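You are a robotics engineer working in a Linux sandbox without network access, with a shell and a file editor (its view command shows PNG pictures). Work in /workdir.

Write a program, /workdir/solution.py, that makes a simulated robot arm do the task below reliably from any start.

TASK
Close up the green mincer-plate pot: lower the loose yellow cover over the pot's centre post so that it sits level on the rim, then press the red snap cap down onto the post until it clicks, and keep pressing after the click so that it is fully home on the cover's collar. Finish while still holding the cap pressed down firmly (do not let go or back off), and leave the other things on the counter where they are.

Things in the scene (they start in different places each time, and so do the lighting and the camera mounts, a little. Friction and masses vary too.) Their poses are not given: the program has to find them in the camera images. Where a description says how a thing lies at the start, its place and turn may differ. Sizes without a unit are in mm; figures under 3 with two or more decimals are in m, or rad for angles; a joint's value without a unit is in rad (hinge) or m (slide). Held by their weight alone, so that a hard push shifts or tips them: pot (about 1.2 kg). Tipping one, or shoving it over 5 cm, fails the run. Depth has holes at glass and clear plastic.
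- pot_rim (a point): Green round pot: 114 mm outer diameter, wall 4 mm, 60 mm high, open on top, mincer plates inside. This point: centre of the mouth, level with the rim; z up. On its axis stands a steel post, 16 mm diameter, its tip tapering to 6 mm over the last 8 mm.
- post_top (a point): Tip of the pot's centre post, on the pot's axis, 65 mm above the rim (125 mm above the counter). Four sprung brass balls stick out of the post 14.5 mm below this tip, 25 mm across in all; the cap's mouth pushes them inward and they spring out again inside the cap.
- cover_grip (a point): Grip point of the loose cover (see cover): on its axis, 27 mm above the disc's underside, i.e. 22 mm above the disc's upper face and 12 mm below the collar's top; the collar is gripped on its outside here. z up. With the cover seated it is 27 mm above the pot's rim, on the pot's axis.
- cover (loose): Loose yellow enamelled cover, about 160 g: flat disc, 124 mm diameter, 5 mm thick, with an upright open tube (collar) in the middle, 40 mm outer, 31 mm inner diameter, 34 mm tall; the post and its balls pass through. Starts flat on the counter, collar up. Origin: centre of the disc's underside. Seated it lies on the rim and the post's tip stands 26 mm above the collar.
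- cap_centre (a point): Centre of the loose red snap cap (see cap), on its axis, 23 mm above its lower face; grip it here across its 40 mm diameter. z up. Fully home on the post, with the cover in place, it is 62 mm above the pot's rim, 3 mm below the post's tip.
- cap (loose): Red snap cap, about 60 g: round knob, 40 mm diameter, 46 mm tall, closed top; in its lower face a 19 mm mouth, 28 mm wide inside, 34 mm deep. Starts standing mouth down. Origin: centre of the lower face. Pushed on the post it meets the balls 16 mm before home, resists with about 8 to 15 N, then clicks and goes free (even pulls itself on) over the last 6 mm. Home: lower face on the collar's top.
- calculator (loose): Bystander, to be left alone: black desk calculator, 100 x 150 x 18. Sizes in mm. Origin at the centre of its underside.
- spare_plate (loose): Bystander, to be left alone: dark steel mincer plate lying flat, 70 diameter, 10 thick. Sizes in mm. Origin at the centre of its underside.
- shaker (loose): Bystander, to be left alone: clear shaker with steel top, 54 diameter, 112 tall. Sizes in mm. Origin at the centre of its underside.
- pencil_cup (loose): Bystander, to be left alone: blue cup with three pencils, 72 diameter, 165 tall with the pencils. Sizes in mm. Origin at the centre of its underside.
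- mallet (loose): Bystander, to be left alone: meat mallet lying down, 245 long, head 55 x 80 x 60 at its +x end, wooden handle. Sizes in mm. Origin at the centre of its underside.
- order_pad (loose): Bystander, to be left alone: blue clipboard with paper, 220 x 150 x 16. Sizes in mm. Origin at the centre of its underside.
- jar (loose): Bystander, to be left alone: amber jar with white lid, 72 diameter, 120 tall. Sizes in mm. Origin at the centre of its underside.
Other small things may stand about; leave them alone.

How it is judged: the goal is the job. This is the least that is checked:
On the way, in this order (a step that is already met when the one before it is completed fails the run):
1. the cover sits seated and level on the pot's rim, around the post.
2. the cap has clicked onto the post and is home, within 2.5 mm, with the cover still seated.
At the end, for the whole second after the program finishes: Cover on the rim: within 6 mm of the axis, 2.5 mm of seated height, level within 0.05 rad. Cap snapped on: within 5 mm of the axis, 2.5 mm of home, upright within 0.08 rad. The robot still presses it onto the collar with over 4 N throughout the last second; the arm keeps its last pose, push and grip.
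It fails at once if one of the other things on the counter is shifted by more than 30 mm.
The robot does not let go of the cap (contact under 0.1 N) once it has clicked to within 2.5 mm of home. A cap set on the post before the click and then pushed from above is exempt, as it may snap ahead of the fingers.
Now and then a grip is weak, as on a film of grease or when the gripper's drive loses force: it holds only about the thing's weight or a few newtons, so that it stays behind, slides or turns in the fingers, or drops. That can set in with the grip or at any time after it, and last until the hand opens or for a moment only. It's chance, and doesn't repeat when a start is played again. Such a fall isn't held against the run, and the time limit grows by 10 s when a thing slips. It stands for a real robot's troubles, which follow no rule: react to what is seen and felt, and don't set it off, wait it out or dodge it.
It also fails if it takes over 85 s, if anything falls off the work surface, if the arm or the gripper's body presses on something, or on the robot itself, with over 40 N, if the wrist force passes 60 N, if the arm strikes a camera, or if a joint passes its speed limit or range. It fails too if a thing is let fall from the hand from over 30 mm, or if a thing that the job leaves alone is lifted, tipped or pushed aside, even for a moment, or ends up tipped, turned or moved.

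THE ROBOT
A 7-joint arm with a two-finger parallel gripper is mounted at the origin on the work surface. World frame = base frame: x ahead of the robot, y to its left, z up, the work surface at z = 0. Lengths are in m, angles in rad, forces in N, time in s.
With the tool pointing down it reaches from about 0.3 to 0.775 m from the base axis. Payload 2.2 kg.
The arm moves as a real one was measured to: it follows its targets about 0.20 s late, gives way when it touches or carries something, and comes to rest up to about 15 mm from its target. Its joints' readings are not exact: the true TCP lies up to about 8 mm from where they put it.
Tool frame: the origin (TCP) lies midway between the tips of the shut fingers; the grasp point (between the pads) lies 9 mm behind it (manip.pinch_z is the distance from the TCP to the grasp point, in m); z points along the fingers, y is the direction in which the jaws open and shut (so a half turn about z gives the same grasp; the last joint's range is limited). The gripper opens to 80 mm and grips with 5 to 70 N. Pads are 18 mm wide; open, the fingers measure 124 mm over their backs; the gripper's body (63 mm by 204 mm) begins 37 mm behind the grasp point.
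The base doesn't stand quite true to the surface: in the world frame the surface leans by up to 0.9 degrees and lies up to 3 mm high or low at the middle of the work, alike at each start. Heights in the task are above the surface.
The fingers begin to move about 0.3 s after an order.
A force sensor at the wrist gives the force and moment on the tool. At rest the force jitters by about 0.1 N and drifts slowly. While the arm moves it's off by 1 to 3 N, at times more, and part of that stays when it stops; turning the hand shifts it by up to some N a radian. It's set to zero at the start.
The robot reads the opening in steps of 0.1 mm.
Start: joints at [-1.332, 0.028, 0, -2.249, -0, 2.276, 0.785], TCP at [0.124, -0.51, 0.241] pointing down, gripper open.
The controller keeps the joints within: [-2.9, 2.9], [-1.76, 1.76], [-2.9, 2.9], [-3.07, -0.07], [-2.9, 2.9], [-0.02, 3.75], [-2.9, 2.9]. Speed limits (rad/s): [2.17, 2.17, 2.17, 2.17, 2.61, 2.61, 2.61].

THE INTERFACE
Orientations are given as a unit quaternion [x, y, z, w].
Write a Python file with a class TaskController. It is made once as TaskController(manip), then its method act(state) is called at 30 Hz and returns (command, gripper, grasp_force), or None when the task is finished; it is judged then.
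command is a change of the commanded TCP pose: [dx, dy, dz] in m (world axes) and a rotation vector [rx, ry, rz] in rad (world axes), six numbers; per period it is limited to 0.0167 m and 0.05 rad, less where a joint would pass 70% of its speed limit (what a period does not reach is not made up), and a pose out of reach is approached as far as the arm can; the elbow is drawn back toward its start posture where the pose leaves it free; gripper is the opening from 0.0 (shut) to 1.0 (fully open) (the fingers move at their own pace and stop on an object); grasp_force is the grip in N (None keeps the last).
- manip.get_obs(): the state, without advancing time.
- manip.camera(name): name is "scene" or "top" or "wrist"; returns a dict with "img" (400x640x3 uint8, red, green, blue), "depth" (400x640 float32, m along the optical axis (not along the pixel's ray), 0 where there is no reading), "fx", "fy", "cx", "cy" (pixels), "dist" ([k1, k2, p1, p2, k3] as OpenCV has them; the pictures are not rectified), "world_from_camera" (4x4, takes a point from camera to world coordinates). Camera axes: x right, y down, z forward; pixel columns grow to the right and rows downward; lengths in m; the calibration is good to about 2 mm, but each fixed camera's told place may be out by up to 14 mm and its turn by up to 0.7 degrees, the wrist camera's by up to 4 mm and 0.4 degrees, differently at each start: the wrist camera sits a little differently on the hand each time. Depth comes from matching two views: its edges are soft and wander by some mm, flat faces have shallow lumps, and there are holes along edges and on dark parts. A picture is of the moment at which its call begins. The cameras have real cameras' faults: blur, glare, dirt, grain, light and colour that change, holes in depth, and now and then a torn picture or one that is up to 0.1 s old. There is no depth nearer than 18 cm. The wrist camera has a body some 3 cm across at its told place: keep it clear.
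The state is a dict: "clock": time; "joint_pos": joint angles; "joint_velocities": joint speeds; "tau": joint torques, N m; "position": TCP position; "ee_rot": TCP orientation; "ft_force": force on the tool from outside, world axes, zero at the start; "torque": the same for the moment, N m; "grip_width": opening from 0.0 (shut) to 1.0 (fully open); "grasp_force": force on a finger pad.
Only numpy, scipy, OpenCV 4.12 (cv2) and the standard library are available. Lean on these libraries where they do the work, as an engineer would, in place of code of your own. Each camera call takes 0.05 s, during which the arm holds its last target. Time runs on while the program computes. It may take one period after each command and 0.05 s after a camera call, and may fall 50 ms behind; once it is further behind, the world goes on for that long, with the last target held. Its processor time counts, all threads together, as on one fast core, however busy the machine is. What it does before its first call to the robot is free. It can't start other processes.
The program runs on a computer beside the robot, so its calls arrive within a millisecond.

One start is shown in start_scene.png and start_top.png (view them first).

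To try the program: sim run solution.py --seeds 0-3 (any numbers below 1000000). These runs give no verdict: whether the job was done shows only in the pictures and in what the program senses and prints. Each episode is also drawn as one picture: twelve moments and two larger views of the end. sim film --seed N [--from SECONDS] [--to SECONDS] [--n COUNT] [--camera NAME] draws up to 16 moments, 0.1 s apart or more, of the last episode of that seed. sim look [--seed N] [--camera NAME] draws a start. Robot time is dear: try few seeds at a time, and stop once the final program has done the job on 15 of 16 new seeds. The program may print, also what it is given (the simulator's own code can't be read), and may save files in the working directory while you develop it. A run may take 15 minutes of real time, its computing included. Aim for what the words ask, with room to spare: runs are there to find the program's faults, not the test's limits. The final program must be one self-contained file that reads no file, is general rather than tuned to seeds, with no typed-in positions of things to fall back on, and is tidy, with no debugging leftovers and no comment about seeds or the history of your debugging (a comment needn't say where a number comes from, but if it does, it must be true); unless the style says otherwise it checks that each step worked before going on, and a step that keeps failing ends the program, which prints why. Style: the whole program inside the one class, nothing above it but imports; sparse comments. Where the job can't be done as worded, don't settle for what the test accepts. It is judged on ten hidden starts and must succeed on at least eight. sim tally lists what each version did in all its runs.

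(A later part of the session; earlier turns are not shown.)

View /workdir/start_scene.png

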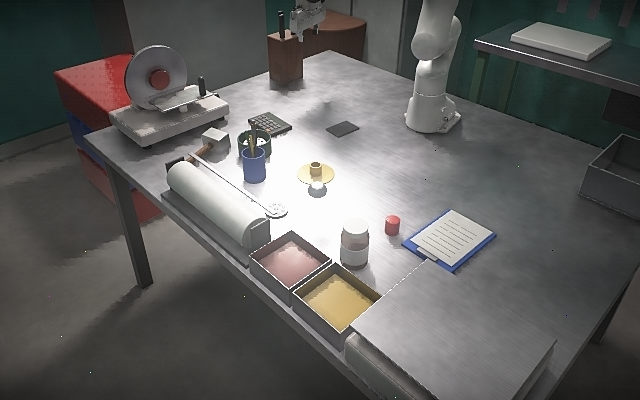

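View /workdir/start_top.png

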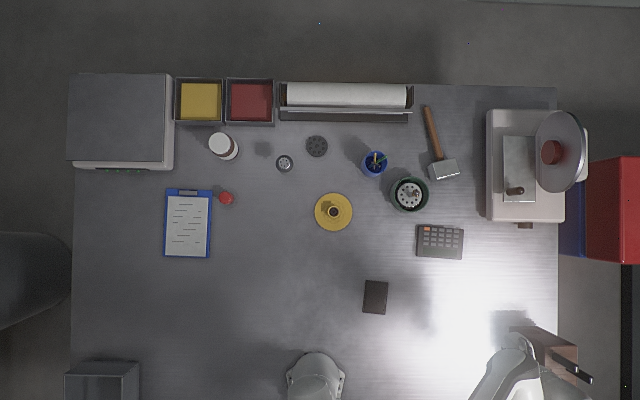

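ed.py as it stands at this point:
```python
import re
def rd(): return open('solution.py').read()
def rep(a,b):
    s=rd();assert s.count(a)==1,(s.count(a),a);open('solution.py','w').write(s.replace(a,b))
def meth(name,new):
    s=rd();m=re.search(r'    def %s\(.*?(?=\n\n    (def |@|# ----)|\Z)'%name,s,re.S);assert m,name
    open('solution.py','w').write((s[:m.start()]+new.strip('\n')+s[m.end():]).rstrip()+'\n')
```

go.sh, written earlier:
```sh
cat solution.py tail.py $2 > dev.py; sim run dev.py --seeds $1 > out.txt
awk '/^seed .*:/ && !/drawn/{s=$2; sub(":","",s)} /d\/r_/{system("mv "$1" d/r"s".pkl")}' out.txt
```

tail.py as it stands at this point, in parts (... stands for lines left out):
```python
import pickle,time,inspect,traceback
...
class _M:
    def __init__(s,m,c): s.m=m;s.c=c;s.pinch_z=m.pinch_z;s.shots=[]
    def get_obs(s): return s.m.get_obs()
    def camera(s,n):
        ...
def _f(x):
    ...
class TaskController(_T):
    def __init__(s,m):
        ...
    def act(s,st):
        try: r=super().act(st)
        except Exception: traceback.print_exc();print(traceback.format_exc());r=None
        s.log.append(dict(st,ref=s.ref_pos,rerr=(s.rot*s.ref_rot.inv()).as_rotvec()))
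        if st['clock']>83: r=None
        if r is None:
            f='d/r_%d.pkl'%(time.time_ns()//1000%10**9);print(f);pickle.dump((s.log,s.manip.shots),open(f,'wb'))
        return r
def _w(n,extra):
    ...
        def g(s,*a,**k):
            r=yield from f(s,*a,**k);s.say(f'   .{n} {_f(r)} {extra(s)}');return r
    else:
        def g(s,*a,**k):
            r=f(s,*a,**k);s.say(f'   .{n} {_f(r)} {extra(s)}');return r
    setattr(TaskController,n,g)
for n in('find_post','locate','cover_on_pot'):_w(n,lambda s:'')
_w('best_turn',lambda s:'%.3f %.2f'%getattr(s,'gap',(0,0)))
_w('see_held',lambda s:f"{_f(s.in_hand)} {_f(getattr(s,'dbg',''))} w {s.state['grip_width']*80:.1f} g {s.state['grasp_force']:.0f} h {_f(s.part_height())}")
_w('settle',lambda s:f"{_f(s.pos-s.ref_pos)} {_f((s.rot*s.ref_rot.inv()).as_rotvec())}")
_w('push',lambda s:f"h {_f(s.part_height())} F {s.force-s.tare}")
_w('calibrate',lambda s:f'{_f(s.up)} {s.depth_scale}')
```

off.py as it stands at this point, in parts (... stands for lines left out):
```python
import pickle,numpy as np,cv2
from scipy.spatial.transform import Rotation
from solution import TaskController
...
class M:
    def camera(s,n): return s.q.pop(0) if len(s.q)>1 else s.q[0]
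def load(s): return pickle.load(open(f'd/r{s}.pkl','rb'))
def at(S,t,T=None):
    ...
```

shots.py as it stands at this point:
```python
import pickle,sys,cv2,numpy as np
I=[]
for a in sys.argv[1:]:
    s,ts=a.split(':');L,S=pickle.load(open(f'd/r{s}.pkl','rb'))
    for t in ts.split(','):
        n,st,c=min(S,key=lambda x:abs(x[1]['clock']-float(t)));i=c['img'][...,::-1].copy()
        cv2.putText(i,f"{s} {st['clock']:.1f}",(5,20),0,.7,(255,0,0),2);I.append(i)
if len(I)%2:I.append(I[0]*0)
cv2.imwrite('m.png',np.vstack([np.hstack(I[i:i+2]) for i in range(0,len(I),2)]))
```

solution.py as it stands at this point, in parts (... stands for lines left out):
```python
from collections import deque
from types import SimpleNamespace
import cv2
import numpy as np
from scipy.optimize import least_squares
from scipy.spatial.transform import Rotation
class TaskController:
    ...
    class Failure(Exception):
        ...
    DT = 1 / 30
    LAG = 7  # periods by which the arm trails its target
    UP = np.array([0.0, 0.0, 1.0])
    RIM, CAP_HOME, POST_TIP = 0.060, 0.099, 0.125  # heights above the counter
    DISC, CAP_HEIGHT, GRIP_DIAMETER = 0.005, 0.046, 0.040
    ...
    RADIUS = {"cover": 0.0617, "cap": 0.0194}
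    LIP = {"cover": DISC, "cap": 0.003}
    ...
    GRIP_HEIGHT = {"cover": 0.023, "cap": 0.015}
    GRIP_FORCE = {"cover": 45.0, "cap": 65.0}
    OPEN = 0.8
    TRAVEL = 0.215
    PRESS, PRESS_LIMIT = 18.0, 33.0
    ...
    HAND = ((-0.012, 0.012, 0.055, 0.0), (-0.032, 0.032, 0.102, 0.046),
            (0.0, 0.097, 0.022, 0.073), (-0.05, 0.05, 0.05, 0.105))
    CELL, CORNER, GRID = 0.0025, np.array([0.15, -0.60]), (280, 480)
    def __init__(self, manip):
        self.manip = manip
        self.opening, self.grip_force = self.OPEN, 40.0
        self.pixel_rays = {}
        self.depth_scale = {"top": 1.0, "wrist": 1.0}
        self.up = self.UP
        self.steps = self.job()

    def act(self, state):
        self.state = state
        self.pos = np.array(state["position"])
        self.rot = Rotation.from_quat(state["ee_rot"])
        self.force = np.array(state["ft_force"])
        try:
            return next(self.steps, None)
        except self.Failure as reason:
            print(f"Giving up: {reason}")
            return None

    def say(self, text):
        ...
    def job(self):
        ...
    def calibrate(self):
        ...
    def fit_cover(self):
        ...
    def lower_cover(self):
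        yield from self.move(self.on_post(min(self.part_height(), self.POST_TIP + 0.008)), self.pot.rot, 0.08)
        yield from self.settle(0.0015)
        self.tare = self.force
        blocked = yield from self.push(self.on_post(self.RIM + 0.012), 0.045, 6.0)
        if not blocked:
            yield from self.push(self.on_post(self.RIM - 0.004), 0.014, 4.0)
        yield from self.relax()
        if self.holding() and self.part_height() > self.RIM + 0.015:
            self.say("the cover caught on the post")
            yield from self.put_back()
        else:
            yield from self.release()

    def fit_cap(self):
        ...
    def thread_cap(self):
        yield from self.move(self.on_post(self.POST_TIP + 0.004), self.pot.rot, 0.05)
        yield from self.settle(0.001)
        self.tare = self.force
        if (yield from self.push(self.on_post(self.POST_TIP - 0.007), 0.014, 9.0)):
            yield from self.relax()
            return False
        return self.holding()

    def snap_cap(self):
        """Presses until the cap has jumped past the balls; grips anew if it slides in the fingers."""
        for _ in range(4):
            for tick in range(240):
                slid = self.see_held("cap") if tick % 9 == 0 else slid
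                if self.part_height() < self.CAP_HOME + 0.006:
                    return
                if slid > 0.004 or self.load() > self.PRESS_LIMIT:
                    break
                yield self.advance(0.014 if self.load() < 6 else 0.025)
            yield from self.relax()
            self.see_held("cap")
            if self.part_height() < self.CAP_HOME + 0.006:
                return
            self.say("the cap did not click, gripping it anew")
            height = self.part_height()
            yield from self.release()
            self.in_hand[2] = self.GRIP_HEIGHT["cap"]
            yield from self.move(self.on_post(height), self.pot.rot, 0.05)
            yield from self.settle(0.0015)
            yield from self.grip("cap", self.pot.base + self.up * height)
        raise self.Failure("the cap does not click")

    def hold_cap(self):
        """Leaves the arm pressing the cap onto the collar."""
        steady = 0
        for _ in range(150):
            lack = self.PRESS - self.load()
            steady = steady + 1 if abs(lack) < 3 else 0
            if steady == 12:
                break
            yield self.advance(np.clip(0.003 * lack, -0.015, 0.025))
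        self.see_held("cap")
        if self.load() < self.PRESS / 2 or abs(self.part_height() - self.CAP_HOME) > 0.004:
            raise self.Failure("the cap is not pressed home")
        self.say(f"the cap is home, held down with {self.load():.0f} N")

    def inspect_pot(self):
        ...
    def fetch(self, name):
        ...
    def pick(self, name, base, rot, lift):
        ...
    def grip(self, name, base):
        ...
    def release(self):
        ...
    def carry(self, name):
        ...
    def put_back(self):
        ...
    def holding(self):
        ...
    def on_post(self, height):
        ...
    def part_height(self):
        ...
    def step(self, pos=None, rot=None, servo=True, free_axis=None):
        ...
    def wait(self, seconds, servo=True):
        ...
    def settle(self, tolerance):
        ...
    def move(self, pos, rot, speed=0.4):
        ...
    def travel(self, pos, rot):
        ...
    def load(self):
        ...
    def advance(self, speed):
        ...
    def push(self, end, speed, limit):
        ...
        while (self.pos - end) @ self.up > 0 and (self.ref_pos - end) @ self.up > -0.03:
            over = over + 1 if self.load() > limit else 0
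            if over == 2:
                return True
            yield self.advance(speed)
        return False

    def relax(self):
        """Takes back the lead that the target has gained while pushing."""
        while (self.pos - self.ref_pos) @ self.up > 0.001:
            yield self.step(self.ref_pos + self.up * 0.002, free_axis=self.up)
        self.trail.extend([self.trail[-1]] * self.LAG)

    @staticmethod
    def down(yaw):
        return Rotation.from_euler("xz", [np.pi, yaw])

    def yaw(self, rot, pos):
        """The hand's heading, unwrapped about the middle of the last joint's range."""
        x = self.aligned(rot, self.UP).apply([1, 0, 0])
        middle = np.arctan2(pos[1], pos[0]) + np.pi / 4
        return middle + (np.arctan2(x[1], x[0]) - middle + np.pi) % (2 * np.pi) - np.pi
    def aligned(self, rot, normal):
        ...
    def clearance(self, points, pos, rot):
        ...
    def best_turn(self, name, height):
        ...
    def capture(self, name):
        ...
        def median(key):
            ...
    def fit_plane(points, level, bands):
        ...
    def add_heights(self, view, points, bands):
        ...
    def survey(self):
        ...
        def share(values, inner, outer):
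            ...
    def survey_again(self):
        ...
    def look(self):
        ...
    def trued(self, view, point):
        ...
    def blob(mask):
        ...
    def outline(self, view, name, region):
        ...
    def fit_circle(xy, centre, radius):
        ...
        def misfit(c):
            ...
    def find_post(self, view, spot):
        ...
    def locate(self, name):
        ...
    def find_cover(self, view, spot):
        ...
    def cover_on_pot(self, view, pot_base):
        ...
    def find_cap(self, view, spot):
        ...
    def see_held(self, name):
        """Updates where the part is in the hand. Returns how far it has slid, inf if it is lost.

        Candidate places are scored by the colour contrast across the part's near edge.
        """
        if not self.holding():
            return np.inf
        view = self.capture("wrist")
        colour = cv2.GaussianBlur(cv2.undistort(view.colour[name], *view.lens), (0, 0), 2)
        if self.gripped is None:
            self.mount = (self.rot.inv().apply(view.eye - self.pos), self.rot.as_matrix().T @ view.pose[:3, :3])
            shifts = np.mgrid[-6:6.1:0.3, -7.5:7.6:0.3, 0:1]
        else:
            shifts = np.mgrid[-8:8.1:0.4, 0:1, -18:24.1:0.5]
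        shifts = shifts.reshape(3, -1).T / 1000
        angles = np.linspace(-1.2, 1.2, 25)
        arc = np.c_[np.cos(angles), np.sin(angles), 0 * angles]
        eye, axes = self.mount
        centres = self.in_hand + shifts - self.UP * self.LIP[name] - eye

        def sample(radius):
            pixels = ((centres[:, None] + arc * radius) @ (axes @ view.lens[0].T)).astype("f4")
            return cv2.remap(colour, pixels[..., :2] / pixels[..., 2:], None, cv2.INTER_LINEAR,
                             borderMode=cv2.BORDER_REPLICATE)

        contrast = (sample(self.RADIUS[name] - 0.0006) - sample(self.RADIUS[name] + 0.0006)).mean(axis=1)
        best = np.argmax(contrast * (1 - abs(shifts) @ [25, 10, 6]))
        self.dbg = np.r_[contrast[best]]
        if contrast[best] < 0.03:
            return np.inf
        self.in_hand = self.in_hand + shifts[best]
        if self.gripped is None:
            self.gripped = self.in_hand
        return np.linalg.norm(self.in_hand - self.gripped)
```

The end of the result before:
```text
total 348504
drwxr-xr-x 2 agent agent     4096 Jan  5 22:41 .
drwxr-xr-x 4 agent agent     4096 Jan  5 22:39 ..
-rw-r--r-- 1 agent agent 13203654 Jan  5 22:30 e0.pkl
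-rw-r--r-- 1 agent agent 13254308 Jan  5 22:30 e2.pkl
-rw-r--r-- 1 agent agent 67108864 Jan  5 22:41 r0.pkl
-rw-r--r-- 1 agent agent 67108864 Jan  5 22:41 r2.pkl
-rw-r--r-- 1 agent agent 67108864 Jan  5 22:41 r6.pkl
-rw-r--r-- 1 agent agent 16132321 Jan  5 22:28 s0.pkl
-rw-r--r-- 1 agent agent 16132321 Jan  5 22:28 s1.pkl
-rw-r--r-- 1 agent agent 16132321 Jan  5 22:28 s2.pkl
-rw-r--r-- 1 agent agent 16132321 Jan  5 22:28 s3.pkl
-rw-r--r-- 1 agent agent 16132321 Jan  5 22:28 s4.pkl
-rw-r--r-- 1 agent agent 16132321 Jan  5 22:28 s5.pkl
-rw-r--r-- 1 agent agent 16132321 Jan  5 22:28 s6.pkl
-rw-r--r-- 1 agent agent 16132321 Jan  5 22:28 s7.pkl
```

```bash
cd /workdir; cat > t6.py <<'E'
from off import *
for s,t0,t1 in((0,40.3,47),(2,38.9,45)):
  u=pickle._Unpickler(open(f'd/r{s}.pkl','rb'))
  try:u.load()
  except Exception as e:pass
  L=u.memo[0]
  for l in L[::4]:
    if t0<l['clock']<t1:print('%.1f'%l['clock'],l['position']*1e3,(l['position']-l['ref'])*1e3,l['ft_force'],l['torque']*1e3,l['rerr']*1e3,round(l['grip_width']*80,1))
E
python3 t6.py
```

```text
40.4 [ 463.2 -304.6  138.4] [ 1.6 -0.4  3.1] [-4.3 -0.4 -0.7] [ 23.6 177.6  33. ] [ 4.5 -3.4 -1.3] 39.0
40.6 [ 463.3 -304.6  136.5] [ 1.7 -0.3  3.2] [-4.3 -0.4 -0.5] [ 52.7 208.4  24. ] [ 5.1 -3.5 -1.3] 39.0
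40.9 [ 462.8 -304.4  134.1] [ 1.2 -0.1  2.6] [-5.7  0.5  1.9] [236.3 485.3  26.1] [ 7.5 -2.  -1.9] 39.0
41.0 [ 462.9 -304.4  134.1] [ 1.3 -0.1  4.5] [-5.9  0.4  1.8] [224.  547.3  32. ] [ 7.7 -2.3 -2. ] 39.0
41.1 [ 462.9 -304.4  134. ] [ 1.3 -0.2  6.2] [-6.3  0.8  3.4] [278.  624.4  30.8] [ 7.5 -3.4 -2.1] 39.0
41.4 [ 462.9 -304.5  133.8] [ 1.5 -0.3  7.9] [-6.6  1.   5.2] [398.5 748.4  28.6] [ 6.7 -4.8 -1.5] 39.0
41.5 [ 462.9 -304.5  133.6] [ 1.6 -0.5 11. ] [-6.8  1.3  6.7] [483.6 793.1  33.3] [ 4.8 -4.9  1.1] 39.0
41.8 [ 462.6 -304.5  132.8] [ 1.4 -0.6 13.6] [-7.1  1.4  7.7] [489.9 800.5  36.8] [ 0.8 -6.2  5.6] 39.0
42.0 [ 462.5 -304.4  132.5] [ 1.4 -0.6 16.6] [-6.8  1.1  8.9] [483.5 767.3  25. ] [-0.4 -6.8  6.8] 39.0
42.2 [ 462.4 -304.4  132.1] [ 1.5 -0.7 19.5] [-7.5  2.  11.8] [628.3 933.   29.4] [-2.2 -8.   9. ] 39.0
42.4 [ 462.4 -304.4  132. ] [ 1.7 -0.9 22.8] [-7.5  1.9 13. ] [650.8 926.   19.2] [-2.5 -8.3  9.4] 39.0
42.6 [ 462.4 -304.3  131.7] [ 1.8 -1.  25.8] [-8.   2.2 15.9] [ 757.2 1000.    26.9] [-3.5 -9.4  9.9] 39.0
42.8 [ 462.3 -304.3  131.6] [ 2.  -1.2 29.1] [-7.8  2.4 16.9] [755.2 997.2  32.4] [-3.6 -9.5  9.2] 39.0
42.9 [ 462.3 -304.3  131.5] [ 2.2 -1.4 32.3] [-8.1  2.5 18.8] [ 776.3 1033.1   41. ] [-4.4 -9.7  7.3] 39.0
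43.2 [ 462.3 -304.3  131.4] [ 2.5 -1.6 35.5] [-8.2  2.8 20.6] [ 801.3 1046.2   50.7] [-5.4 -9.7  4.1] 39.0
43.3 [ 462.3 -304.2  131.3] [ 2.7 -1.8 38.7] [-8.1  2.8 21.7] [ 836.2 1049.3   36.5] [ -5.8 -10.    2.9] 39.0
43.6 [ 462.2 -304.1  131. ] [ 2.9 -1.9 41.8] [-8.5  3.  24.3] [ 850.5 1078.8   35.2] [ -6.3 -10.8   0.3] 39.0
43.8 [ 462.2 -304.1  130.9] [ 3.1 -2.2 45.1] [-9.   3.1 26.3] [ 860.9 1097.9   31.6] [ -6.6 -10.9  -0.1] 39.0
44.0 [ 462.  -303.9  130.6] [ 3.2 -2.2 48. ] [-9.1  3.1 28.7] [ 902.2 1140.     7. ] [ -6.9 -11.1  -0.9] 39.0
44.2 [ 461.9 -303.9  130.5] [ 3.4 -2.5 51.3] [-8.9  3.3 30.4] [ 902.8 1128.6    9.9] [ -6.9 -11.2  -1.1] 39.0
44.5 [ 461.9 -303.9  130.3] [ 3.6 -2.6 51.6] [-9.6  3.6 33.4] [ 953.3 1197.     5.4] [ -7.4 -11.5  -1. ] 39.0
44.6 [ 461.9 -303.8  130.3] [ 3.7 -2.6 43.6] [-9.   3.1 32.1] [ 860.  1105.7    9.6] [ -7.5 -11.5  -0.7] 39.0
44.7 [ 461.8 -303.8  130.5] [ 3.7 -2.6 35.8] [-7.1  2.  27.2] [604.6 729.8  14. ] [ -8.1 -11.3  -0. ] 39.0
44.9 [ 461.6 -303.6  130.7] [ 3.6 -2.5 28. ] [-6.4  1.8 24. ] [515.7 551.1  13.8] [ -8.5 -11.    0.9] 39.0
45.0 [ 461.2 -303.3  131. ] [ 3.3 -2.2 20.3] [-3.9 -0.  18. ] [120.6  62.6  39. ] [ -8.6 -10.4   1.4] 39.0
45.1 [ 460.6 -302.9  131.3] [ 2.7 -1.8 12.6] [-2.5 -1.4 13.7] [-145.1 -324.6    6.1] [-6.7 -7.4  1.6] 39.0
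45.2 [ 459.6 -302.4  131.8] [ 1.8 -1.2  5.1] [-0.6 -2.5  8.4] [-439.2 -761.4   23.9] [-3.9 -3.4  1.5] 39.0
45.4 [ 458.1 -301.7  132.2] [ 0.4 -0.6 -0.5] [-0.8 -2.8  4.7] [-407.  -654.5   18.8] [0.2 2.7 1.3] 39.0
45.7 [ 454.6 -299.8  133.4] [-3.1  1.3  0.7] [-1.8 -2.   2.6] [-324.4 -507.1   15.4] [10.3 17.4  0.6] 39.0
45.8 [ 454.5 -299.8  133.4] [-3.2  1.4  0.6] [-1.6 -2.2  2.9] [-342.3 -534.5   22.4] [10.5 17.8  0.6] 39.0
45.9 [ 452.2 -298.3  131.8] [-5.6  2.8 -0.9] [-4.7 -0.5 -0.4] [  9.8 137.3  22.6] [15.7 25.8  0.5] 45.1
46.1 [ 448.3 -296.4  128.7] [-9.5  4.8 -4.1] [-4.3 -0.9 -0. ] [  2.  141.4  22.9] [20.9 34.4  0.2] 57.9
46.2 [ 447.3 -296.   127.8] [-12.4   6.8  -6.8] [-4.1 -1.   0.2] [-12.4 112.2  28.1] [22.  36.4  0.1] 63.6
46.3 [ 447.3 -296.1  128.2] [-13.2   7.5  -7.4] [-4.5 -0.7 -0.5] [  5.7 132.5  22.7] [21.5 36.   0.1] 64.0
46.5 [ 448.8 -297.3  130.3] [-11.8   6.3  -5.2] [-3.5  0.1 -1. ] [ -2.4 139.1  25.2] [18.4 32.2  0. ] 64.0
46.6 [ 450.9 -298.9  133.1] [-9.6  4.7 -2.4] [-3.6 -1.2  0.4] [ 11.7 137.2  22.8] [14.5 26.8 -0.1] 64.0
46.7 [ 453.3 -300.6  135.4] [-7.2  3.  -0.2] [-5.3 -0.3  0.3] [ 12.9 145.9  25.2] [ 9.8 19.2 -0.5] 64.0
46.9 [ 455.5 -302.   136.8] [-5.1  1.6  1.3] [-4.1  0.1 -0.3] [ 15.3 148.   23.4] [ 5.  11.3 -0.5] 64.0
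39.0 [514.9  47.4 134.9] [ 0.6 -0.2  3.7] [-0.4  1.6 -0.7] [45.2 39.2 -3.7] [-2.2  0.8  0.2] 38.8
39.1 [515.   47.4 133.1] [ 0.7 -0.2  3.8] [-0.3  1.7 -1.1] [56.  41.7 -4.5] [-2.2  0.4  0.2] 38.8
39.4 [515.   47.9 131. ] [0.7 0.3 3.5] [-1.6  1.6  1.3] [ 73.7 282.9  -7.6] [-2.3  0.6  1.3] 38.8
39.5 [515.1  47.9 131. ] [0.7 0.3 5.4] [-1.9  1.7  1.3] [114.  336.5  -5.9] [-2.5  0.4  1.3] 38.8
39.8 [515.2  48.  130.8] [0.9 0.4 7. ] [-2.5  1.7  2.7] [119.6 486.4  -1.9] [-2.8 -0.4  1.7] 38.8
39.9 [515.3  48.  130.7] [1.1 0.4 8.8] [-3.   2.1  3.5] [222.7 574.1 -16.7] [-2.9 -0.7  1.7] 38.8
40.2 [515.5  48.2 130.4] [ 1.5  0.6 10.8] [-3.6  1.9  5.3] [185.7 751.5 -12.2] [-3.2 -1.5  2.3] 38.8
40.4 [515.5  48.2 130.3] [ 1.7  0.6 14.1] [-3.9  2.1  6. ] [272.6 822.5 -15. ] [-3.2 -1.7  2.4] 38.8
40.5 [515.5  48.4 129.9] [ 2.   0.7 16.9] [-4.7  2.2  7.8] [231.9 906.9  -7.4] [-3.1 -3.   2.8] 38.8
40.8 [515.4  48.5 129.2] [ 2.3  0.6 19.6] [-5.   2.6 10.3] [ 247.9 1035.6  -13.9] [-2.8 -5.8  3. ] 38.8
40.9 [515.3  48.5 129. ] [ 2.6  0.5 22.7] [-5.2  2.7 12.4] [ 247.1 1122.1  -16.4] [-2.7 -7.4  3.1] 38.8
41.2 [515.3  48.5 128.7] [ 3.   0.5 25.7] [-6.1  2.7 15. ] [ 237.5 1280.8  -14.9] [-2.6 -9.5  3.3] 38.8
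41.3 [515.2  48.5 128.5] [ 3.5  0.3 28.9] [-6.1  2.7 16.8] [ 252.5 1282.8  -15.9] [ -2.5 -10.3   3.3] 38.8
41.6 [515.2  48.5 128.3] [ 4.   0.2 32.1] [-6.9  2.7 20.1] [ 230.  1460.3  -19.1] [ -2.4 -12.1   3.4] 38.8
41.7 [515.1  48.5 128.2] [ 4.3  0.1 35.2] [-6.7  2.8 21.3] [ 203.8 1379.1  -12.1] [ -2.4 -12.5   3.4] 38.8
42.0 [515.   48.5 127.9] [ 4.7  0.1 38.3] [-7.7  2.6 25.2] [ 187.6 1541.   -16.6] [ -1.2 -14.    1.7] 38.8
42.1 [515.   48.5 127.8] [ 5.2 -0.  41.6] [-7.6  2.4 26.4] [ 170.2 1530.3  -11.7] [ -0.9 -14.1   1. ] 38.8
42.3 [514.9  48.6 127.7] [ 5.6 -0.  44.7] [-7.8  2.3 29.2] [ 130.4 1525.8  -17.2] [ -0.2 -14.8   0.2] 38.8
42.6 [514.7  48.6 127.4] [ 5.9 -0.  47.8] [-7.4  2.1 30.8] [ 101.1 1456.9    2.9] [  0.4 -16.2  -0.6] 38.8
42.7 [514.5  48.6 127.3] [ 6.1 -0.1 48.2] [-7.4  1.8 32.4] [  65.  1379.8   -4.6] [  0.6 -16.7  -0.9] 38.8
42.8 [514.3  48.7 127.2] [ 6.  -0.1 40.1] [-5.8  1.9 31.1] [  41.2 1029.4  -26.2] [  0.9 -17.6  -1.2] 38.8
43.0 [514.1  48.6 127.3] [ 5.9 -0.1 32.3] [-3.7  1.9 26.1] [100.9 563.6  -9.2] [  1.4 -17.7  -2.3] 38.8
43.1 [513.6  48.6 127.6] [ 5.4 -0.1 24.5] [-1.7  2.1 21. ] [160.7  86.6 -21.7] [  2.  -17.6  -3.5] 38.8
43.2 [513.2  48.6 127.9] [ 5.1 -0.2 16.8] [ 0.4  2.7 16.7] [ 266.7 -207.9   16.7] [  2.1 -16.   -4.2] 38.8
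43.4 [511.8  48.5 128.3] [ 3.8 -0.2  9.3] [ 3.   2.7 11. ] [ 231.2 -823.1   14.8] [  1.3 -10.1  -4.4] 38.8
43.5 [510.5  48.2 128.8] [ 2.5 -0.6  1.8] [4.2 2.2 6.9] [  194.4 -1100.3    12.9] [ 0.3 -4.  -4.8] 38.8
43.8 [504.9  47.5 130.2] [-3.1 -1.2  1.1] [3.  2.2 2.4] [ 121.5 -719.7   -0.4] [-3.3 21.4 -5.6] 38.8
43.9 [504.4  47.5 130.2] [-3.6 -1.3  1.1] [3.1 2.2 2.5] [ 151.7 -789.8    4. ] [-3.6 23.5 -5.7] 38.8
44.0 [504.2  47.5 130.1] [-3.7 -1.3  1. ] [1.1 2.1 1.6] [  58.8 -202.2    2.6] [-3.7 24.2 -5.8] 40.1
44.2 [498.7  46.8 126.6] [-9.2 -2.  -2.4] [-0.3  1.1 -0.5] [52.3 11.5 -1.8] [-5.5 39.5 -6.2] 51.3
44.3 [495.8  46.4 124.6] [-14.5  -2.1  -4.2] [-0.8  1.7 -0.1] [ 53.5  -3.5 -11.2] [-6.2 45.4 -6.4] 62.4
44.5 [495.6  46.3 124.4] [-19.7  -1.4  -3.7] [-0.6  1.8  0. ] [ 55.2 -21.1  -6.3] [-6.2 45.8 -6.7] 63.9
44.6 [496.8  46.2 125.2] [-18.7  -1.5  -2.9] [-1.1  2.1 -0.4] [ 48.1   0.1 -12.9] [-5.7 43.5 -7.6] 64.0
44.7 [499.8  46.4 127.4] [-15.7  -1.3  -0.6] [ 0.   1.8 -0.1] [ 52.8 -21.1 -13.3] [-4.8 37.4 -8.5] 64.0
44.9 [502.3  46.8 129.2] [-13.2  -0.8   1.1] [-0.8  1.9  0.1] [ 41.   -1.6 -13.5] [-3.9 32.3 -8.6] 64.0
45.0 [504.5  47.4 130.4] [-11.   -0.3   2.3] [-0.6  1.  -0.9] [ 49.9  -5.8 -12.5] [-2.8 24.  -8.1] 64.0
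```

```bash
cd /workdir; cat > t7.py <<'E'
import numpy as np
from scipy.optimize import least_squares
np.set_printoptions(precision=2,suppress=True)
DH=[(0,.333,0),(0,0,-1),(0,.316,1),(.0825,0,1),(-.0825,.384,-1),(0,0,1),(.088,.107,1)]
def fk(q,L):
    T=np.eye(4);Z=[];O=[]
    for (a,d,al),t in zip(DH,q):
        al*=np.pi/2;c,s,ca,sa=np.cos(t),np.sin(t),np.cos(al),np.sin(al)
        T=T@np.array([[c,-s,0,a],[s*ca,c*ca,-sa,-d*sa],[s*sa,c*sa,ca,d*ca],[0,0,0,1]]);Z.append(T[:3,2]);O.append(T[:3,3])
    p=T[:3,3]+L*T[:3,2];return p,np.array([np.r_[np.cross(z,p-o),z] for z,o in zip(Z,O)]).T
for r in(.42,.52,.6,.7):
    Q=lambda x:[0,x[0],0,x[1],0,x[0]-x[1],.785]
    q=Q(least_squares(lambda x:fk(Q(x),.112)[0]-[r,0,.13],[.3,-2]).x)
    J=fk(q,.112)[1];Jf=fk(q,0)[1]
    K=Jf.T@np.diag([400]*3+[15]*3)@Jf+np.diag([40,30,50,25,35,25,10]);C=J@np.linalg.inv(K)@J.T
    print(r,'mm,mrad per N',C[:,2]*1e3,'ratio',C[:,2]/C[2,2],'diag',np.diag(C)[:3]*1e3,C[4,0]*1e3)
E
python3 t7.py
```

```text
0.42 mm,mrad per N [ 0.76 -0.    1.54 -0.   -2.89  0.  ] ratio [ 0.5  -0.    1.   -0.   -1.87  0.  ] diag [2.08 1.89 1.54] -4.363652856038659
0.52 mm,mrad per N [ 0.65 -0.    1.78 -0.   -2.6   0.  ] ratio [ 0.37 -0.    1.   -0.   -1.46  0.  ] diag [2.04 2.21 1.78] -4.451897265921657
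0.6 mm,mrad per N [ 0.59 -0.    1.92 -0.   -2.37  0.  ] ratio [ 0.31 -0.    1.   -0.   -1.24  0.  ] diag [1.96 2.39 1.92] -4.580598383761759
0.7 mm,mrad per N [ 0.52 -0.    2.06 -0.   -2.14  0.  ] ratio [ 0.25 -0.    1.   -0.   -1.04  0.  ] diag [1.76 2.55 2.06] -4.818933381258145
```

```bash
cd /workdir; rm d/r?.pkl; cat > p2.py <<'E'
from ed import *
meth('step','''
    def step(self, pos=None, rot=None, servo=True, free=None):
        """One command. The servo works off the error that joint friction leaves.

        `free` projects onto the directions in which the position is not servoed.
        """
        pos = self.ref_pos if pos is None else pos
        rot = self.ref_rot if rot is None else rot
        shift, turn = pos - self.ref_pos, (rot * self.ref_rot.inv()).as_rotvec()
        due_pos, due_rot = self.trail[0]
        if servo:
            error, under_way = due_pos - self.pos, pos - due_pos
            if free is None and np.linalg.norm(under_way) > 0.012:
                free = np.outer(under_way, under_way) / (under_way @ under_way)
            if free is not None:
                error = error - free @ error
            pace = np.linalg.norm(under_way) / 0.03 + (rot * due_rot.inv()).magnitude() / 0.05
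            gain = 2.5 * self.DT / (1 + pace ** 2)
            shift = shift + gain * np.clip(error, -0.008, 0.008)
            turn = turn + gain * np.clip((due_rot * self.rot.inv()).as_rotvec(), -0.03, 0.03)
        self.ref_pos, self.ref_rot = pos, rot
        self.trail.append((pos, rot))
        return np.r_[shift, turn], self.opening, self.grip_force
''')
meth('load','''
    def zero_force(self):
        self.tare, self.borne = np.mean(self.forces, axis=0), 0.0

    def load(self):
        return (self.forces[-1] - self.tare) @ self.up
''')
meth('advance','''
    def advance(self, speed, nudge=0.0):
        """One step downward. In contact, the sideways force is steered to `nudge`."""
        load = self.load()
        side = self.forces[-1] - self.tare - self.up * load
        touching = load > 1.5 or np.linalg.norm(side) > 2.0
        give = np.clip(0.004 * (side - nudge), -0.012, 0.012) * touching
        free = np.eye(3) if touching else np.outer(self.up, self.up)
        command, *grip = self.step(self.ref_pos + (give - self.up * speed) * self.DT, free=free)

        # A vertical load also bends the arm outward and pitches the hand; lean against that.
        change = 0.3 * (max(load, 0.0) - self.borne)
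        self.borne += change
        x, y = self.pos[:2] / (self.pos[:2] @ self.pos[:2])
        return (command + change * np.array([-0.00034 * x, -0.00034 * y, 0, -0.00135 * y, 0.00135 * x, 0]), *grip)
''')
meth('relax','''
    def relax(self):
        """Takes the push off, so that the hand stays where it is when it lets go."""
        for _ in range(120):
            if self.load() < 2.0:
                break
            yield self.advance(-np.clip(0.004 * self.load(), 0.01, 0.04))
        self.ref_pos = self.pos
        self.trail.extend([(self.ref_pos, self.ref_rot)] * self.LAG)
''')
s=rd().replace("self.tare = self.force\n","self.zero_force()\n");open('solution.py','w').write(s)
rep('self.force = np.array(state["ft_force"])','self.forces.append(np.array(state["ft_force"]))')
rep("        self.pixel_rays = {}\n","        self.forces = deque(maxlen=4)\n        self.pixel_rays = {}\n")
meth('snap_cap','''
    def snap_cap(self):
        """Presses until the cap has jumped past the balls; grips anew if it slides in the fingers."""
        for _ in range(4):
            for tick in range(240):
                if tick % 10 == 9:
                    self.see_held("cap")
                if self.clicked() or self.slid_up() > 0.004 or self.load() > self.PRESS_LIMIT:
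                    break
                # Beyond the usual snap force the mouth is stuck on one ball, so it is rocked.
                rock = np.clip(0.3 * (self.load() - 16), 0, 3) * np.array([np.cos(tick / 5), np.sin(tick / 5), 0])
                yield self.advance(0.014, rock)
            if not self.clicked():
                yield from self.relax()
                self.see_held("cap")
            if self.clicked():
                return
            self.say("the cap did not click")
            if self.slid_up() > 0.003:
                base = self.pos + self.rot.apply(self.in_hand)
                yield from self.release()
                yield from self.move(self.ref_pos + self.up * self.slid_up(), self.pot.rot, 0.05)
                yield from self.settle(0.0015)
                if not (yield from self.grip("cap", base)):
                    raise self.Failure("the cap could not be gripped again on the post")
        raise self.Failure("the cap does not click")

    def clicked(self):
        return self.part_height() < self.CAP_HOME + 0.006

    def slid_up(self):
        return self.gripped[2] - self.in_hand[2]
''')
rep('''            shifts = np.mgrid[-6:6.1:0.3, -7.5:7.6:0.3, 0:1]
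        else:
            shifts = np.mgrid[-8:8.1:0.4, 0:1, -18:24.1:0.5]
        shifts = shifts.reshape(3, -1).T / 1000
''','''            self.edge_radius = self.RADIUS[name]
            trials = np.mgrid[-6:6.1:0.3, -7.5:7.6:0.3, 0:1, -12:13:6]
        else:
            trials = np.mgrid[-8:8.1:0.4, 0:1, -18:24.1:0.5, 0:1]
        trials = trials.reshape(4, -1).T / 1000
        shifts, radii = trials[:, :3], self.edge_radius * (1 + trials[:, 3])
''')
rep('''        def sample(radius):
            pixels = ((centres[:, None] + arc * radius) @ (axes @ view.lens[0].T)).astype("f4")
''','''        def sample(offset):
            points = centres[:, None] + arc * (radii + offset)[:, None, None]
            pixels = cv2.transform(points.astype("f4"), view.lens[0] @ axes.T)
''')
rep("(sample(self.RADIUS[name] - 0.0006) - sample(self.RADIUS[name] + 0.0006))","(sample(-0.0006) - sample(0.0006))")
rep("        self.in_hand = self.in_hand + shifts[best]\n","        self.in_hand, self.edge_radius = self.in_hand + shifts[best], radii[best]\n")
t=open('tail.py').read()
t=t.replace("pickle.dump((s.log,s.manip.shots),open(f,'wb'))","pickle.dump((s.log,[(n,q,dict(c,img=cv2.imencode('.jpg',c['img'],[1,97])[1],depth=(c['depth']*2e4).clip(0,65535).astype('u2'))) for n,q,c in s.manip.shots[1::3][:90]]),open(f,'wb'))")
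t=t.replace(" h {_f(s.part_height())}\")\n_w('settle'"," h {_f(s.part_height())} F {s.forces[-1]-getattr(s,'tare',0)}\")\n_w('settle'").replace("s.force-s.tare","s.forces[-1]-s.tare")
open('tail.py','w').write(t)
t=open('off.py').read().replace("def load(s): return pickle.load(open(f'd/r{s}.pkl','rb'))","def load(s):\n    L,S=pickle.load(open(f'd/r{s}.pkl','rb'));return L,[(n,q,dict(c,img=cv2.imdecode(c['img'],1),depth=c['depth'].astype('f4')/2e4)) for n,q,c in S]")
open('off.py','w').write(t)
t=open('shots.py').read().replace("pickle.load(open(f'd/r{s}.pkl','rb'))","load(s)");open('shots.py','w').write("from off import load\n"+t)
E
python3 p2.py; sed -i 's#/d\\/r_/{#/^ *d\\/r_/{#' go.sh; sh go.sh 0,2; grep -v -e best_turn -e locate out.txt
```

```text
seed 0: ran (84.5 s, 0.35 s of it while the program computed)
  peaks (forces smoothed over 0.04 s; joint_speed as a share of its limit): {'wrist_N': 32.37, 'joint_speed': 0.35}
  printed:
      6.5 s     .calibrate None [-10.4   2.  999.9] {'top': 1.0, 'wrist': 1.0111412471543366}
     10.0 s     .find_post [ 464.9 -308.8    3.5] 
     10.0 s     .cover_on_pot None 
     16.4 s     .settle None [0.1 0.3 0.7] [-0.2  0.3 -4.9]
     17.2 s     .see_held 0.0 [-0.8  1.1 22.2] [356.6] w 39.0 g 45 h -1.8 F [-6.6 -3.5  0.1]
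     18.2 s     .see_held 0.0 [-0.8  1.1 22.2] [356.6] w 39.0 g 45 h 15.0 F [-6.9 -4.4 -2.4]
     22.0 s     .see_held 0.0 [-0.8  1.1 22.2] [382.6] w 39.0 g 45 h 173.6 F [-4.   0.1 -1.9]
     22.9 s     .settle None [ 0.4 -0.2  1.4] [1.9 0.1 1.5]
     24.5 s     .push False h 71.6 F [-0.6 -1.3  0.1]
     25.2 s     .push True h 61.2 F [-0.3 -0.6  4.2]
     28.7 s     .find_post [ 464.8 -308.7    3.6] 
     28.7 s     .cover_on_pot {'base': '[ 460.9 -307.2   64.2]', 'normal': '[-21.   17.7 999.6]', 'radius': '61.6', 'seated': 'True', 'dbg': '[-1.  -1.9  0.  60.5  1.1]'} 
     28.7 s  the cover is seated
     34.6 s     .settle None [ 0.5 -0.   0.3] [-1.2  0.8  1. ]
     35.3 s     .see_held 0.0 [-0.7  1.1 14.2] [206.7] w 39.0 g 65 h -1.5 F [-2.2 -2.7  2. ]
     36.3 s     .see_held 0.0 [-0.7  1.1 14.2] [278.4] w 38.7 g 13 h 16.0 F [-2.3 -3.1  1. ]
     37.9 s     .push False h -0.9 F [-0.1 -0.1  0.9]
     37.9 s  the grip on the cap did not hold
     42.3 s     .settle None [ 0.6 -0.1 -0.1] [ 4.2  0.8 -2.6]
     43.1 s     .see_held 0.0 [-0.8  1.  13.3] [215.1] w 38.3 g 65 h -1.5 F [0.1 0.1 1.1]
     44.1 s     .see_held 0.6 [-0.4  1.  12.8] [283.1] w 38.3 g 65 h 18.3 F [0.3 0.5 0.7]
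     47.1 s     .see_held 0.6 [-0.4  1.  12.8] [338.2] w 38.3 g 65 h 171.0 F [1.7 2.4 1.4]
     48.1 s     .settle None [ 0.8 -0.5  0.1] [1.4 2.2 0.2]
     49.2 s     .push False h 117.7 F [-1.1  0.3  1.1]
     49.5 s     .see_held 1.7 [ 0.   1.  11.8] [314.7] w 38.3 g 65 h 117.3 F [-1.1  0.4  5.3]
     50.0 s     .see_held 1.7 [ 0.   1.  11.8] [316.3] w 38.3 g 65 h 116.6 F [-0.8  0.4  6.8]
     50.5 s     .see_held 1.7 [ 0.   1.  11.8] [315.1] w 38.3 g 65 h 115.8 F [-0.5  0.6  9.6]
     50.9 s     .see_held 1.7 [ 0.   1.  11.8] [315.3] w 38.3 g 65 h 115.6 F [-0.7  0.5 12.2]
     51.4 s     .see_held 1.7 [ 0.   1.  11.8] [315.3] w 38.3 g 65 h 115.4 F [-0.5  0.3 14.5]
     51.9 s     .see_held 1.7 [ 0.   1.  11.8] [313.9] w 38.3 g 65 h 115.1 F [-0.5  0.2 16.9]
     52.4 s     .see_held 1.7 [ 0.   1.  11.8] [314.2] w 38.3 g 65 h 115.0 F [-0.4  0.2 18.9]
     52.9 s     .see_held 1.7 [ 0.   1.  11.8] [314.1] w 38.3 g 65 h 114.8 F [ 0.1  0.3 20.4]
     53.4 s     .see_held 1.7 [ 0.   1.  11.8] [316.1] w 38.3 g 65 h 114.7 F [-0.5 -0.  22.7]
     53.8 s     .see_held 1.7 [ 0.   1.  11.8] [315.3] w 38.3 g 65 h 114.4 F [-0.4 -0.4 25.2]
     54.3 s     .see_held 1.7 [ 0.   1.  11.8] [315.1] w 38.3 g 65 h 114.2 F [ 0.3  0.8 27.9]
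     54.8 s     .see_held 1.7 [ 0.   1.  11.8] [315.] w 38.3 g 65 h 114.1 F [-0.7 -0.1 30.7]
     57.2 s     .see_held 1.7 [ 0.   1.  11.8] [314.4] w 38.3 g 65 h 117.2 F [ 0.2 -0.2  1.9]
     57.2 s  the cap did not click
     57.7 s     .see_held 1.7 [ 0.   1.  11.8] [313.3] w 38.3 g 65 h 117.2 F [ 0.1 -0.1  1.9]
     58.2 s     .see_held 1.7 [ 0.   1.  11.8] [314.6] w 38.3 g 65 h 117.2 F [ 0.1 -0.2  2. ]
     58.7 s     .see_held 1.7 [ 0.   1.  11.8] [314.8] w 38.3 g 65 h 116.9 F [ 0.3 -0.1  4.5]
     59.1 s     .see_held 1.7 [ 0.   1.  11.8] [314.9] w 38.3 g 65 h 116.6 F [ 0.3 -0.2  7. ]
     59.6 s     .see_held 1.7 [ 0.   1.  11.8] [315.4] w 38.3 g 65 h 115.8 F [ 0.5 -0.2  9. ]
     60.1 s     .see_held 1.7 [ 0.   1.  11.8] [315.7] w 38.3 g 65 h 115.6 F [ 0.6 -0.5 11.2]
     60.6 s     .see_held 1.7 [ 0.   1.  11.8] [315.8] w 38.3 g 65 h 115.4 F [ 0.1 -0.1 14. ]
     61.1 s     .see_held 1.7 [ 0.   1.  11.8] [315.7] w 38.3 g 65 h 115.1 F [-0.2 -0.1 16.8]
     61.6 s     .see_held 1.7 [ 0.   1.  11.8] [315.6] w 38.3 g 65 h 114.9 F [-0.6  0.1 19.2]
     62.0 s     .see_held 1.7 [ 0.   1.  11.8] [317.5] w 38.3 g 65 h 114.8 F [-0.5  0.3 21.9]
     62.5 s     .see_held 1.7 [ 0.   1.  11.8] [316.9] w 38.3 g 65 h 114.5 F [ 0.3  0.5 23.7]
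     63.0 s     .see_held 1.7 [ 0.   1.  11.8] [316.3] w 38.3 g 65 h 114.3 F [-1.9  0.6 27.1]
     63.5 s     .see_held 1.7 [ 0.   1.  11.8] [316.] w 38.3 g 65 h 114.1 F [-1.4 -0.1 29.8]
     64.0 s     .see_held 1.7 [ 0.   1.  11.8] [315.1] w 38.3 g 65 h 113.8 F [ 1.3 -0.2 30.9]
     66.4 s     .see_held 1.7 [ 0.   1.  11.8] [316.] w 38.3 g 65 h 117.3 F [-0.5  0.5  2. ]
     66.4 s  the cap did not click
     66.8 s     .see_held 1.7 [ 0.   1.  11.8] [313.9] w 38.3 g 65 h 117.4 F [-0.2  0.1  1.5]
     67.3 s     .see_held 1.7 [ 0.   1.  11.8] [315.9] w 38.3 g 65 h 117.1 F [ 0.1 -0.2  2.8]
     67.8 s     .see_held 1.7 [ 0.   1.  11.8] [314.2] w 38.3 g 65 h 117.0 F [ 0.7 -0.4  3.7]
     68.3 s     .see_held 1.7 [ 0.   1.  11.8] [313.4] w 38.3 g 65 h 116.7 F [ 0.5 -0.5  6.3]
     68.8 s     .see_held 1.7 [ 0.   1.  11.8] [315.3] w 38.3 g 65 h 115.9 F [ 0.8 -0.5  8.7]
     69.3 s     .see_held 1.7 [ 0.   1.  11.8] [314.3] w 38.3 g 65 h 115.7 F [ 0.3 -0.3 11. ]
     69.8 s     .see_held 1.7 [ 0.   1.  11.8] [316.5] w 38.3 g 65 h 115.4 F [ 0.6 -0.4 13.1]
     70.2 s     .see_held 1.7 [ 0.   1.  11.8] [316.] w 38.3 g 65 h 115.2 F [ 0.3 -0.4 15.9]
     70.7 s     .see_held 1.7 [ 0.   1.  11.8] [317.3] w 38.3 g 65 h 115.0 F [-0.1 -0.1 17.9]
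     71.2 s     .see_held 1.7 [ 0.   1.  11.8] [316.2] w 38.3 g 65 h 114.8 F [ 0.2 -0.2 20.6]
     71.7 s     .see_held 1.7 [ 0.   1.  11.8] [316.7] w 38.3 g 65 h 114.7 F [ 0.   0.4 22.1]
     72.2 s     .see_held 1.7 [ 0.   1.  11.8] [318.1] w 38.3 g 65 h 114.3 F [-1.3  0.4 26.3]
     72.7 s     .see_held 1.7 [ 0.   1.  11.8] [316.3] w 38.3 g 65 h 114.2 F [-1.7  0.1 28.7]
     73.1 s     .see_held 1.7 [ 0.   1.  11.8] [316.6] w 38.3 g 65 h 113.9 F [-1.   1.5 31.5]
     75.5 s     .see_held 1.7 [ 0.   1.  11.8] [315.] w 38.3 g 65 h 117.1 F [-0.3  0.2  2. ]
     75.5 s  the cap did not click
     76.0 s     .see_held 1.7 [ 0.   1.  11.8] [313.8] w 38.3 g 65 h 117.1 F [-0.  -0.1  2.1]
     76.5 s     .see_held 1.7 [ 0.   1.  11.8] [314.8] w 38.3 g 65 h 117.0 F [ 0.4 -0.1  3.3]
     76.9 s     .see_held 1.7 [ 0.   1.  11.8] [314.3] w 38.3 g 65 h 116.8 F [ 0.5 -0.4  4.2]
     77.4 s     .see_held 1.7 [ 0.   1.  11.8] [315.9] w 38.3 g 65 h 116.6 F [ 0.2 -0.3  6.7]
     77.9 s     .see_held 1.7 [ 0.   1.  11.8] [315.9] w 38.3 g 65 h 115.8 F [ 0.3 -0.4  9.1]
     78.4 s     .see_held 1.7 [ 0.   1.  11.8] [315.2] w 38.3 g 65 h 115.6 F [ 0.4 -0.3 11.5]
     78.9 s     .see_held 1.7 [ 0.   1.  11.8] [315.4] w 38.3 g 65 h 115.4 F [ 0.1 -0.1 14.1]
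     79.3 s     .see_held 1.7 [ 0.   1.  11.8] [314.6] w 38.3 g 65 h 115.2 F [-0.1 -0.  16.6]
     79.8 s     .see_held 1.7 [ 0.   1.  11.8] [315.7] w 38.3 g 65 h 114.9 F [-0.2 -0.2 19.3]
     80.3 s     .see_held 1.7 [ 0.   1.  11.8] [318.1] w 38.3 g 65 h 114.7 F [-0.3 -0.1 21.8]
     80.8 s     .see_held 1.7 [ 0.   1.  11.8] [315.5] w 38.3 g 65 h 114.5 F [ 0.1  0.8 24.3]
     81.3 s     .see_held 1.7 [ 0.   1.  11.8] [315.7] w 38.3 g 65 h 114.3 F [-1.3  0.2 27.2]
     81.8 s     .see_held 1.7 [ 0.   1.  11.8] [316.4] w 38.3 g 65 h 114.1 F [-1.2 -0.1 29.6]
     82.2 s     .see_held 1.7 [ 0.   1.  11.8] [315.8] w 38.3 g 65 h 113.9 F [-0.2  1.  31.9]
    d/r_850307569.pkl
seed 2: ran (75.78 s, 0.42 s of it while the program computed)
  peaks (forces smoothed over 0.04 s; joint_speed as a share of its limit): {'wrist_N': 32.82, 'joint_speed': 0.58}
  printed:
      6.7 s     .calibrate None [  -9.2    1.3 1000. ] {'top': 1.0, 'wrist': 0.9972671327645534}
      8.9 s     .find_post [520.3  45.1   0.9] 
      8.9 s     .cover_on_pot None 
     14.2 s     .settle None [ 0.4 -0.2  0.7] [-2.8 -1.   1.9]
     14.9 s     .see_held 0.0 [-0.5 -0.1 22.1] [357.7] w 39.1 g 45 h -0.6 F [-0.5  1.9 -0.1]
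     15.9 s     .see_held 0.5 [-0.5 -0.1 22.6] [352.] w 39.1 g 45 h 15.1 F [-0.2  2.5 -1.4]
     18.6 s     .see_held 0.5 [-0.5 -0.1 22.6] [350.2] w 39.1 g 45 h 172.2 F [-0.5  1.8 -1.5]
     19.8 s     .settle None [-1.1 -0.1 -0.2] [ 0.7 -1.4 -0. ]
     21.4 s     .push False h 70.7 F [ 0.4 -0.2 -0.2]
     22.2 s     .push True h 59.4 F [-0.5  0.   4.5]
     25.6 s     .find_post [520.2  44.7   1. ] 
     25.6 s     .cover_on_pot {'base': '[515.5  47.2  61.5]', 'normal': '[-25.4  13.8 999.6]', 'radius': '61.6', 'seated': 'True', 'dbg': '[-0.4 -0.3 -0.  60.2  0.9]'} 
     25.6 s  the cover is seated
     31.8 s     .settle None [ 0.4 -0.4  0.4] [0.5 0.1 4.9]
     32.6 s     .see_held 0.0 [ 0.4 -0.1 14.1] [318.9] w 38.8 g 65 h 1.8 F [-2.   0.1  1.3]
     33.6 s     .see_held 0.0 [ 0.4 -0.1 14.1] [345.] w 38.8 g 65 h 20.1 F [-1.6  0.2  1.1]
     37.4 s     .see_held 0.5 [ 0.4 -0.1 13.6] [339.] w 38.8 g 65 h 173.7 F [-0.1  2.2  1.8]
     38.7 s     .settle None [ 0.3  0.  -0.8] [-0.4 -1.5 -0.2]
     39.7 s     .push False h 117.9 F [-0.6 -0.4  1. ]
     40.0 s     .see_held 0.5 [ 0.4 -0.1 13.6] [338.9] w 38.8 g 65 h 116.0 F [-1.6 -0.   2.6]
     40.5 s     .see_held 0.4 [ 0.  -0.1 14.1] [342.3] w 38.8 g 65 h 115.3 F [-1.5  0.1  5. ]
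     41.0 s     .see_held 0.4 [ 0.  -0.1 14.1] [341.2] w 38.8 g 65 h 114.6 F [-1.   0.5  7.2]
     41.5 s     .see_held 0.4 [ 0.  -0.1 14.1] [338.9] w 38.8 g 65 h 113.7 F [-1.1  0.1 10.3]
     42.0 s     .see_held 0.4 [ 0.  -0.1 14.1] [339.2] w 38.8 g 65 h 113.4 F [-0.9  0.4 13. ]
     42.5 s     .see_held 1.3 [-0.4 -0.1 15.1] [346.7] w 38.8 g 65 h 112.2 F [-0.4  0.1 15.7]
     42.9 s     .see_held 1.3 [-0.4 -0.1 15.1] [347.9] w 38.8 g 65 h 112.0 F [-0.3 -0.1 17.5]
     43.4 s     .see_held 1.3 [-0.4 -0.1 15.1] [347.3] w 38.8 g 65 h 111.9 F [-0.1  0.3 19.7]
     43.9 s     .see_held 1.3 [-0.4 -0.1 15.1] [347.5] w 38.8 g 65 h 111.6 F [-0.8 -0.3 22.8]
     44.4 s     .see_held 1.3 [-0.4 -0.1 15.1] [345.3] w 38.8 g 65 h 111.4 F [ 0.1 -0.6 25.1]
     44.9 s     .see_held 1.3 [-0.4 -0.1 15.1] [349.4] w 38.8 g 65 h 111.1 F [-0.2  0.9 27.6]
     45.4 s     .see_held 1.3 [-0.4 -0.1 15.1] [349.2] w 38.8 g 65 h 111.0 F [-0.5  0.1 30.4]
     45.8 s     .see_held 1.3 [-0.4 -0.1 15.1] [343.9] w 38.8 g 65 h 110.8 F [-0.1 -1.  32.9]
     48.0 s     .see_held 1.3 [-0.4 -0.1 15.1] [347.8] w 38.8 g 65 h 113.9 F [ 0.  -0.1  2. ]
     48.0 s  the cap did not click
     48.5 s     .see_held 1.3 [-0.4 -0.1 15.1] [346.7] w 38.8 g 65 h 114.1 F [0.2 0.2 1.3]
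     49.0 s     .see_held 1.3 [-0.4 -0.1 15.1] [348.4] w 38.8 g 65 h 114.1 F [0.5 0.2 1.5]
     49.4 s     .see_held 1.3 [-0.4 -0.1 15.1] [347.9] w 38.8 g 65 h 113.8 F [0.6 0.2 4.1]
     49.9 s     .see_held 1.3 [-0.4 -0.1 15.1] [347.3] w 38.8 g 65 h 113.5 F [0.5 0.2 6.5]
     50.4 s     .see_held 1.3 [-0.4 -0.1 15.1] [350.2] w 38.8 g 65 h 112.7 F [0.6 0.1 8.9]
     50.9 s     .see_held 1.3 [-0.4 -0.1 15.1] [347.4] w 38.8 g 65 h 112.5 F [ 0.8  0.2 11.4]
     51.4 s     .see_held 1.3 [-0.4 -0.1 15.1] [348.2] w 38.8 g 65 h 112.3 F [ 0.1  0.1 14.1]
     51.9 s     .see_held 1.3 [-0.4 -0.1 15.1] [347.] w 38.8 g 65 h 112.0 F [-0.   0.1 17. ]
     52.3 s     .see_held 1.3 [-0.4 -0.1 15.1] [346.8] w 38.8 g 65 h 111.8 F [-0.2 -0.2 19.5]
     52.8 s     .see_held 1.3 [-0.4 -0.1 15.1] [347.5] w 38.8 g 65 h 111.6 F [-0.8 -0.5 22.4]
     53.3 s     .see_held 1.3 [-0.4 -0.1 15.1] [347.7] w 38.8 g 65 h 111.4 F [-0.1  0.5 25. ]
     53.8 s     .see_held 1.3 [-0.4 -0.1 15.1] [349.3] w 38.8 g 65 h 111.2 F [-1.3  0.2 27.5]
     54.3 s     .see_held 1.3 [-0.4 -0.1 15.1] [348.5] w 38.8 g 65 h 111.0 F [-0.4 -0.9 29.9]
     54.8 s     .see_held 1.3 [-0.4 -0.1 15.1] [349.1] w 38.8 g 65 h 110.8 F [-0.8  0.6 32.6]
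     56.9 s     .see_held 1.3 [-0.4 -0.1 15.1] [346.2] w 38.8 g 65 h 113.8 F [-0.3  0.   1.9]
     56.9 s  the cap did not click
     57.3 s     .see_held 1.3 [-0.4 -0.1 15.1] [346.4] w 38.8 g 65 h 114.0 F [ 0.1 -0.1  1.9]
     57.8 s     .see_held 1.3 [-0.4 -0.1 15.1] [347.9] w 38.8 g 65 h 113.9 F [0.4 0.  3. ]
     58.3 s     .see_held 1.3 [-0.4 -0.1 15.1] [348.2] w 38.8 g 65 h 113.7 F [0.6 0.1 3.9]
     58.8 s     .see_held 1.3 [-0.4 -0.1 15.1] [346.7] w 38.8 g 65 h 113.4 F [0.2 0.1 6.7]
     59.2 s     .see_held 1.3 [-0.4 -0.1 15.1] [347.8] w 38.8 g 65 h 112.7 F [0.6 0.2 8.9]
     59.7 s     .see_held 1.3 [-0.4 -0.1 15.1] [348.] w 38.8 g 65 h 112.5 F [ 0.7 -0.  11.3]
     60.2 s     .see_held 1.3 [-0.4 -0.1 15.1] [348.] w 38.8 g 65 h 112.3 F [ 0.7  0.1 14.3]
     60.7 s     .see_held 1.3 [-0.4 -0.1 15.1] [345.9] w 38.8 g 65 h 112.0 F [ 0.1  0.1 16.8]
     61.2 s     .see_held 1.3 [-0.4 -0.1 15.1] [346.6] w 38.8 g 65 h 111.8 F [-0.1 -0.2 19.6]
     61.7 s     .see_held 1.3 [-0.4 -0.1 15.1] [347.2] w 38.8 g 65 h 111.6 F [-0.4 -0.3 22.2]
     62.1 s     .see_held 1.3 [-0.4 -0.1 15.1] [349.3] w 38.8 g 65 h 111.5 F [-0.3  0.7 24.8]
     62.6 s     .see_held 1.3 [-0.4 -0.1 15.1] [348.] w 38.8 g 65 h 111.1 F [-1.7  0.  28. ]
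     63.1 s     .see_held 1.3 [-0.4 -0.1 15.1] [347.8] w 38.8 g 65 h 111.0 F [-1.4 -1.  30.8]
     65.5 s     .see_held 1.3 [-0.4 -0.1 15.1] [348.2] w 38.8 g 65 h 113.9 F [-0.7 -0.   1.9]
     65.5 s  the cap did not click
     66.0 s     .see_held 1.3 [-0.4 -0.1 15.1] [347.6] w 38.8 g 65 h 114.0 F [ 0.1 -0.1  2. ]
     66.4 s     .see_held 1.3 [-0.4 -0.1 15.1] [346.5] w 38.8 g 65 h 113.9 F [ 0.4 -0.2  2.9]
     66.9 s     .see_held 1.3 [-0.4 -0.1 15.1] [347.6] w 38.8 g 65 h 113.7 F [ 0.6 -0.   4. ]
     67.4 s     .see_held 1.3 [-0.4 -0.1 15.1] [348.6] w 38.8 g 65 h 113.4 F [0.4 0.1 6.7]
     67.9 s     .see_held 1.3 [-0.4 -0.1 15.1] [347.6] w 38.8 g 65 h 112.7 F [0.4 0.1 9.2]
     68.4 s     .see_held 1.3 [-0.4 -0.1 15.1] [346.9] w 38.8 g 65 h 112.5 F [ 0.6  0.1 11.6]
     68.8 s     .see_held 1.3 [-0.4 -0.1 15.1] [346.8] w 38.8 g 65 h 112.3 F [ 0.7  0.2 13.7]
     69.3 s     .see_held 1.3 [-0.4 -0.1 15.1] [346.9] w 38.8 g 65 h 112.0 F [ 0.2 -0.  17.1]
     69.8 s     .see_held 1.3 [-0.4 -0.1 15.1] [346.5] w 38.8 g 65 h 111.8 F [-0.3 -0.3 19.9]
     70.3 s     .see_held 1.3 [-0.4 -0.1 15.1] [348.1] w 38.8 g 65 h 111.6 F [ 0.  -0.4 22.2]
     70.8 s     .see_held 1.3 [-0.4 -0.1 15.1] [348.3] w 38.8 g 65 h 111.5 F [-0.5  0.6 24.9]
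     71.3 s     .see_held 1.3 [-0.4 -0.1 15.1] [347.1] w 38.8 g 65 h 111.1 F [-1.6  0.2 28.5]
     71.8 s     .see_held 1.3 [-0.4 -0.1 15.1] [346.6] w 38.8 g 65 h 111.0 F [-1.5 -1.  31.1]
     74.1 s     .see_held 1.3 [-0.4 -0.1 15.1] [348.] w 38.8 g 65 h 114.1 F [-0.3  0.1  1.8]
     74.1 s  the cap did not click
    Giving up: the cap does not click
    d/r_829066460.pkl
seed 0 drawn, picture: /workdir/pics/film_18_0.png
seed 2 drawn, picture: /workdir/pics/film_18_2.png
2 run
```

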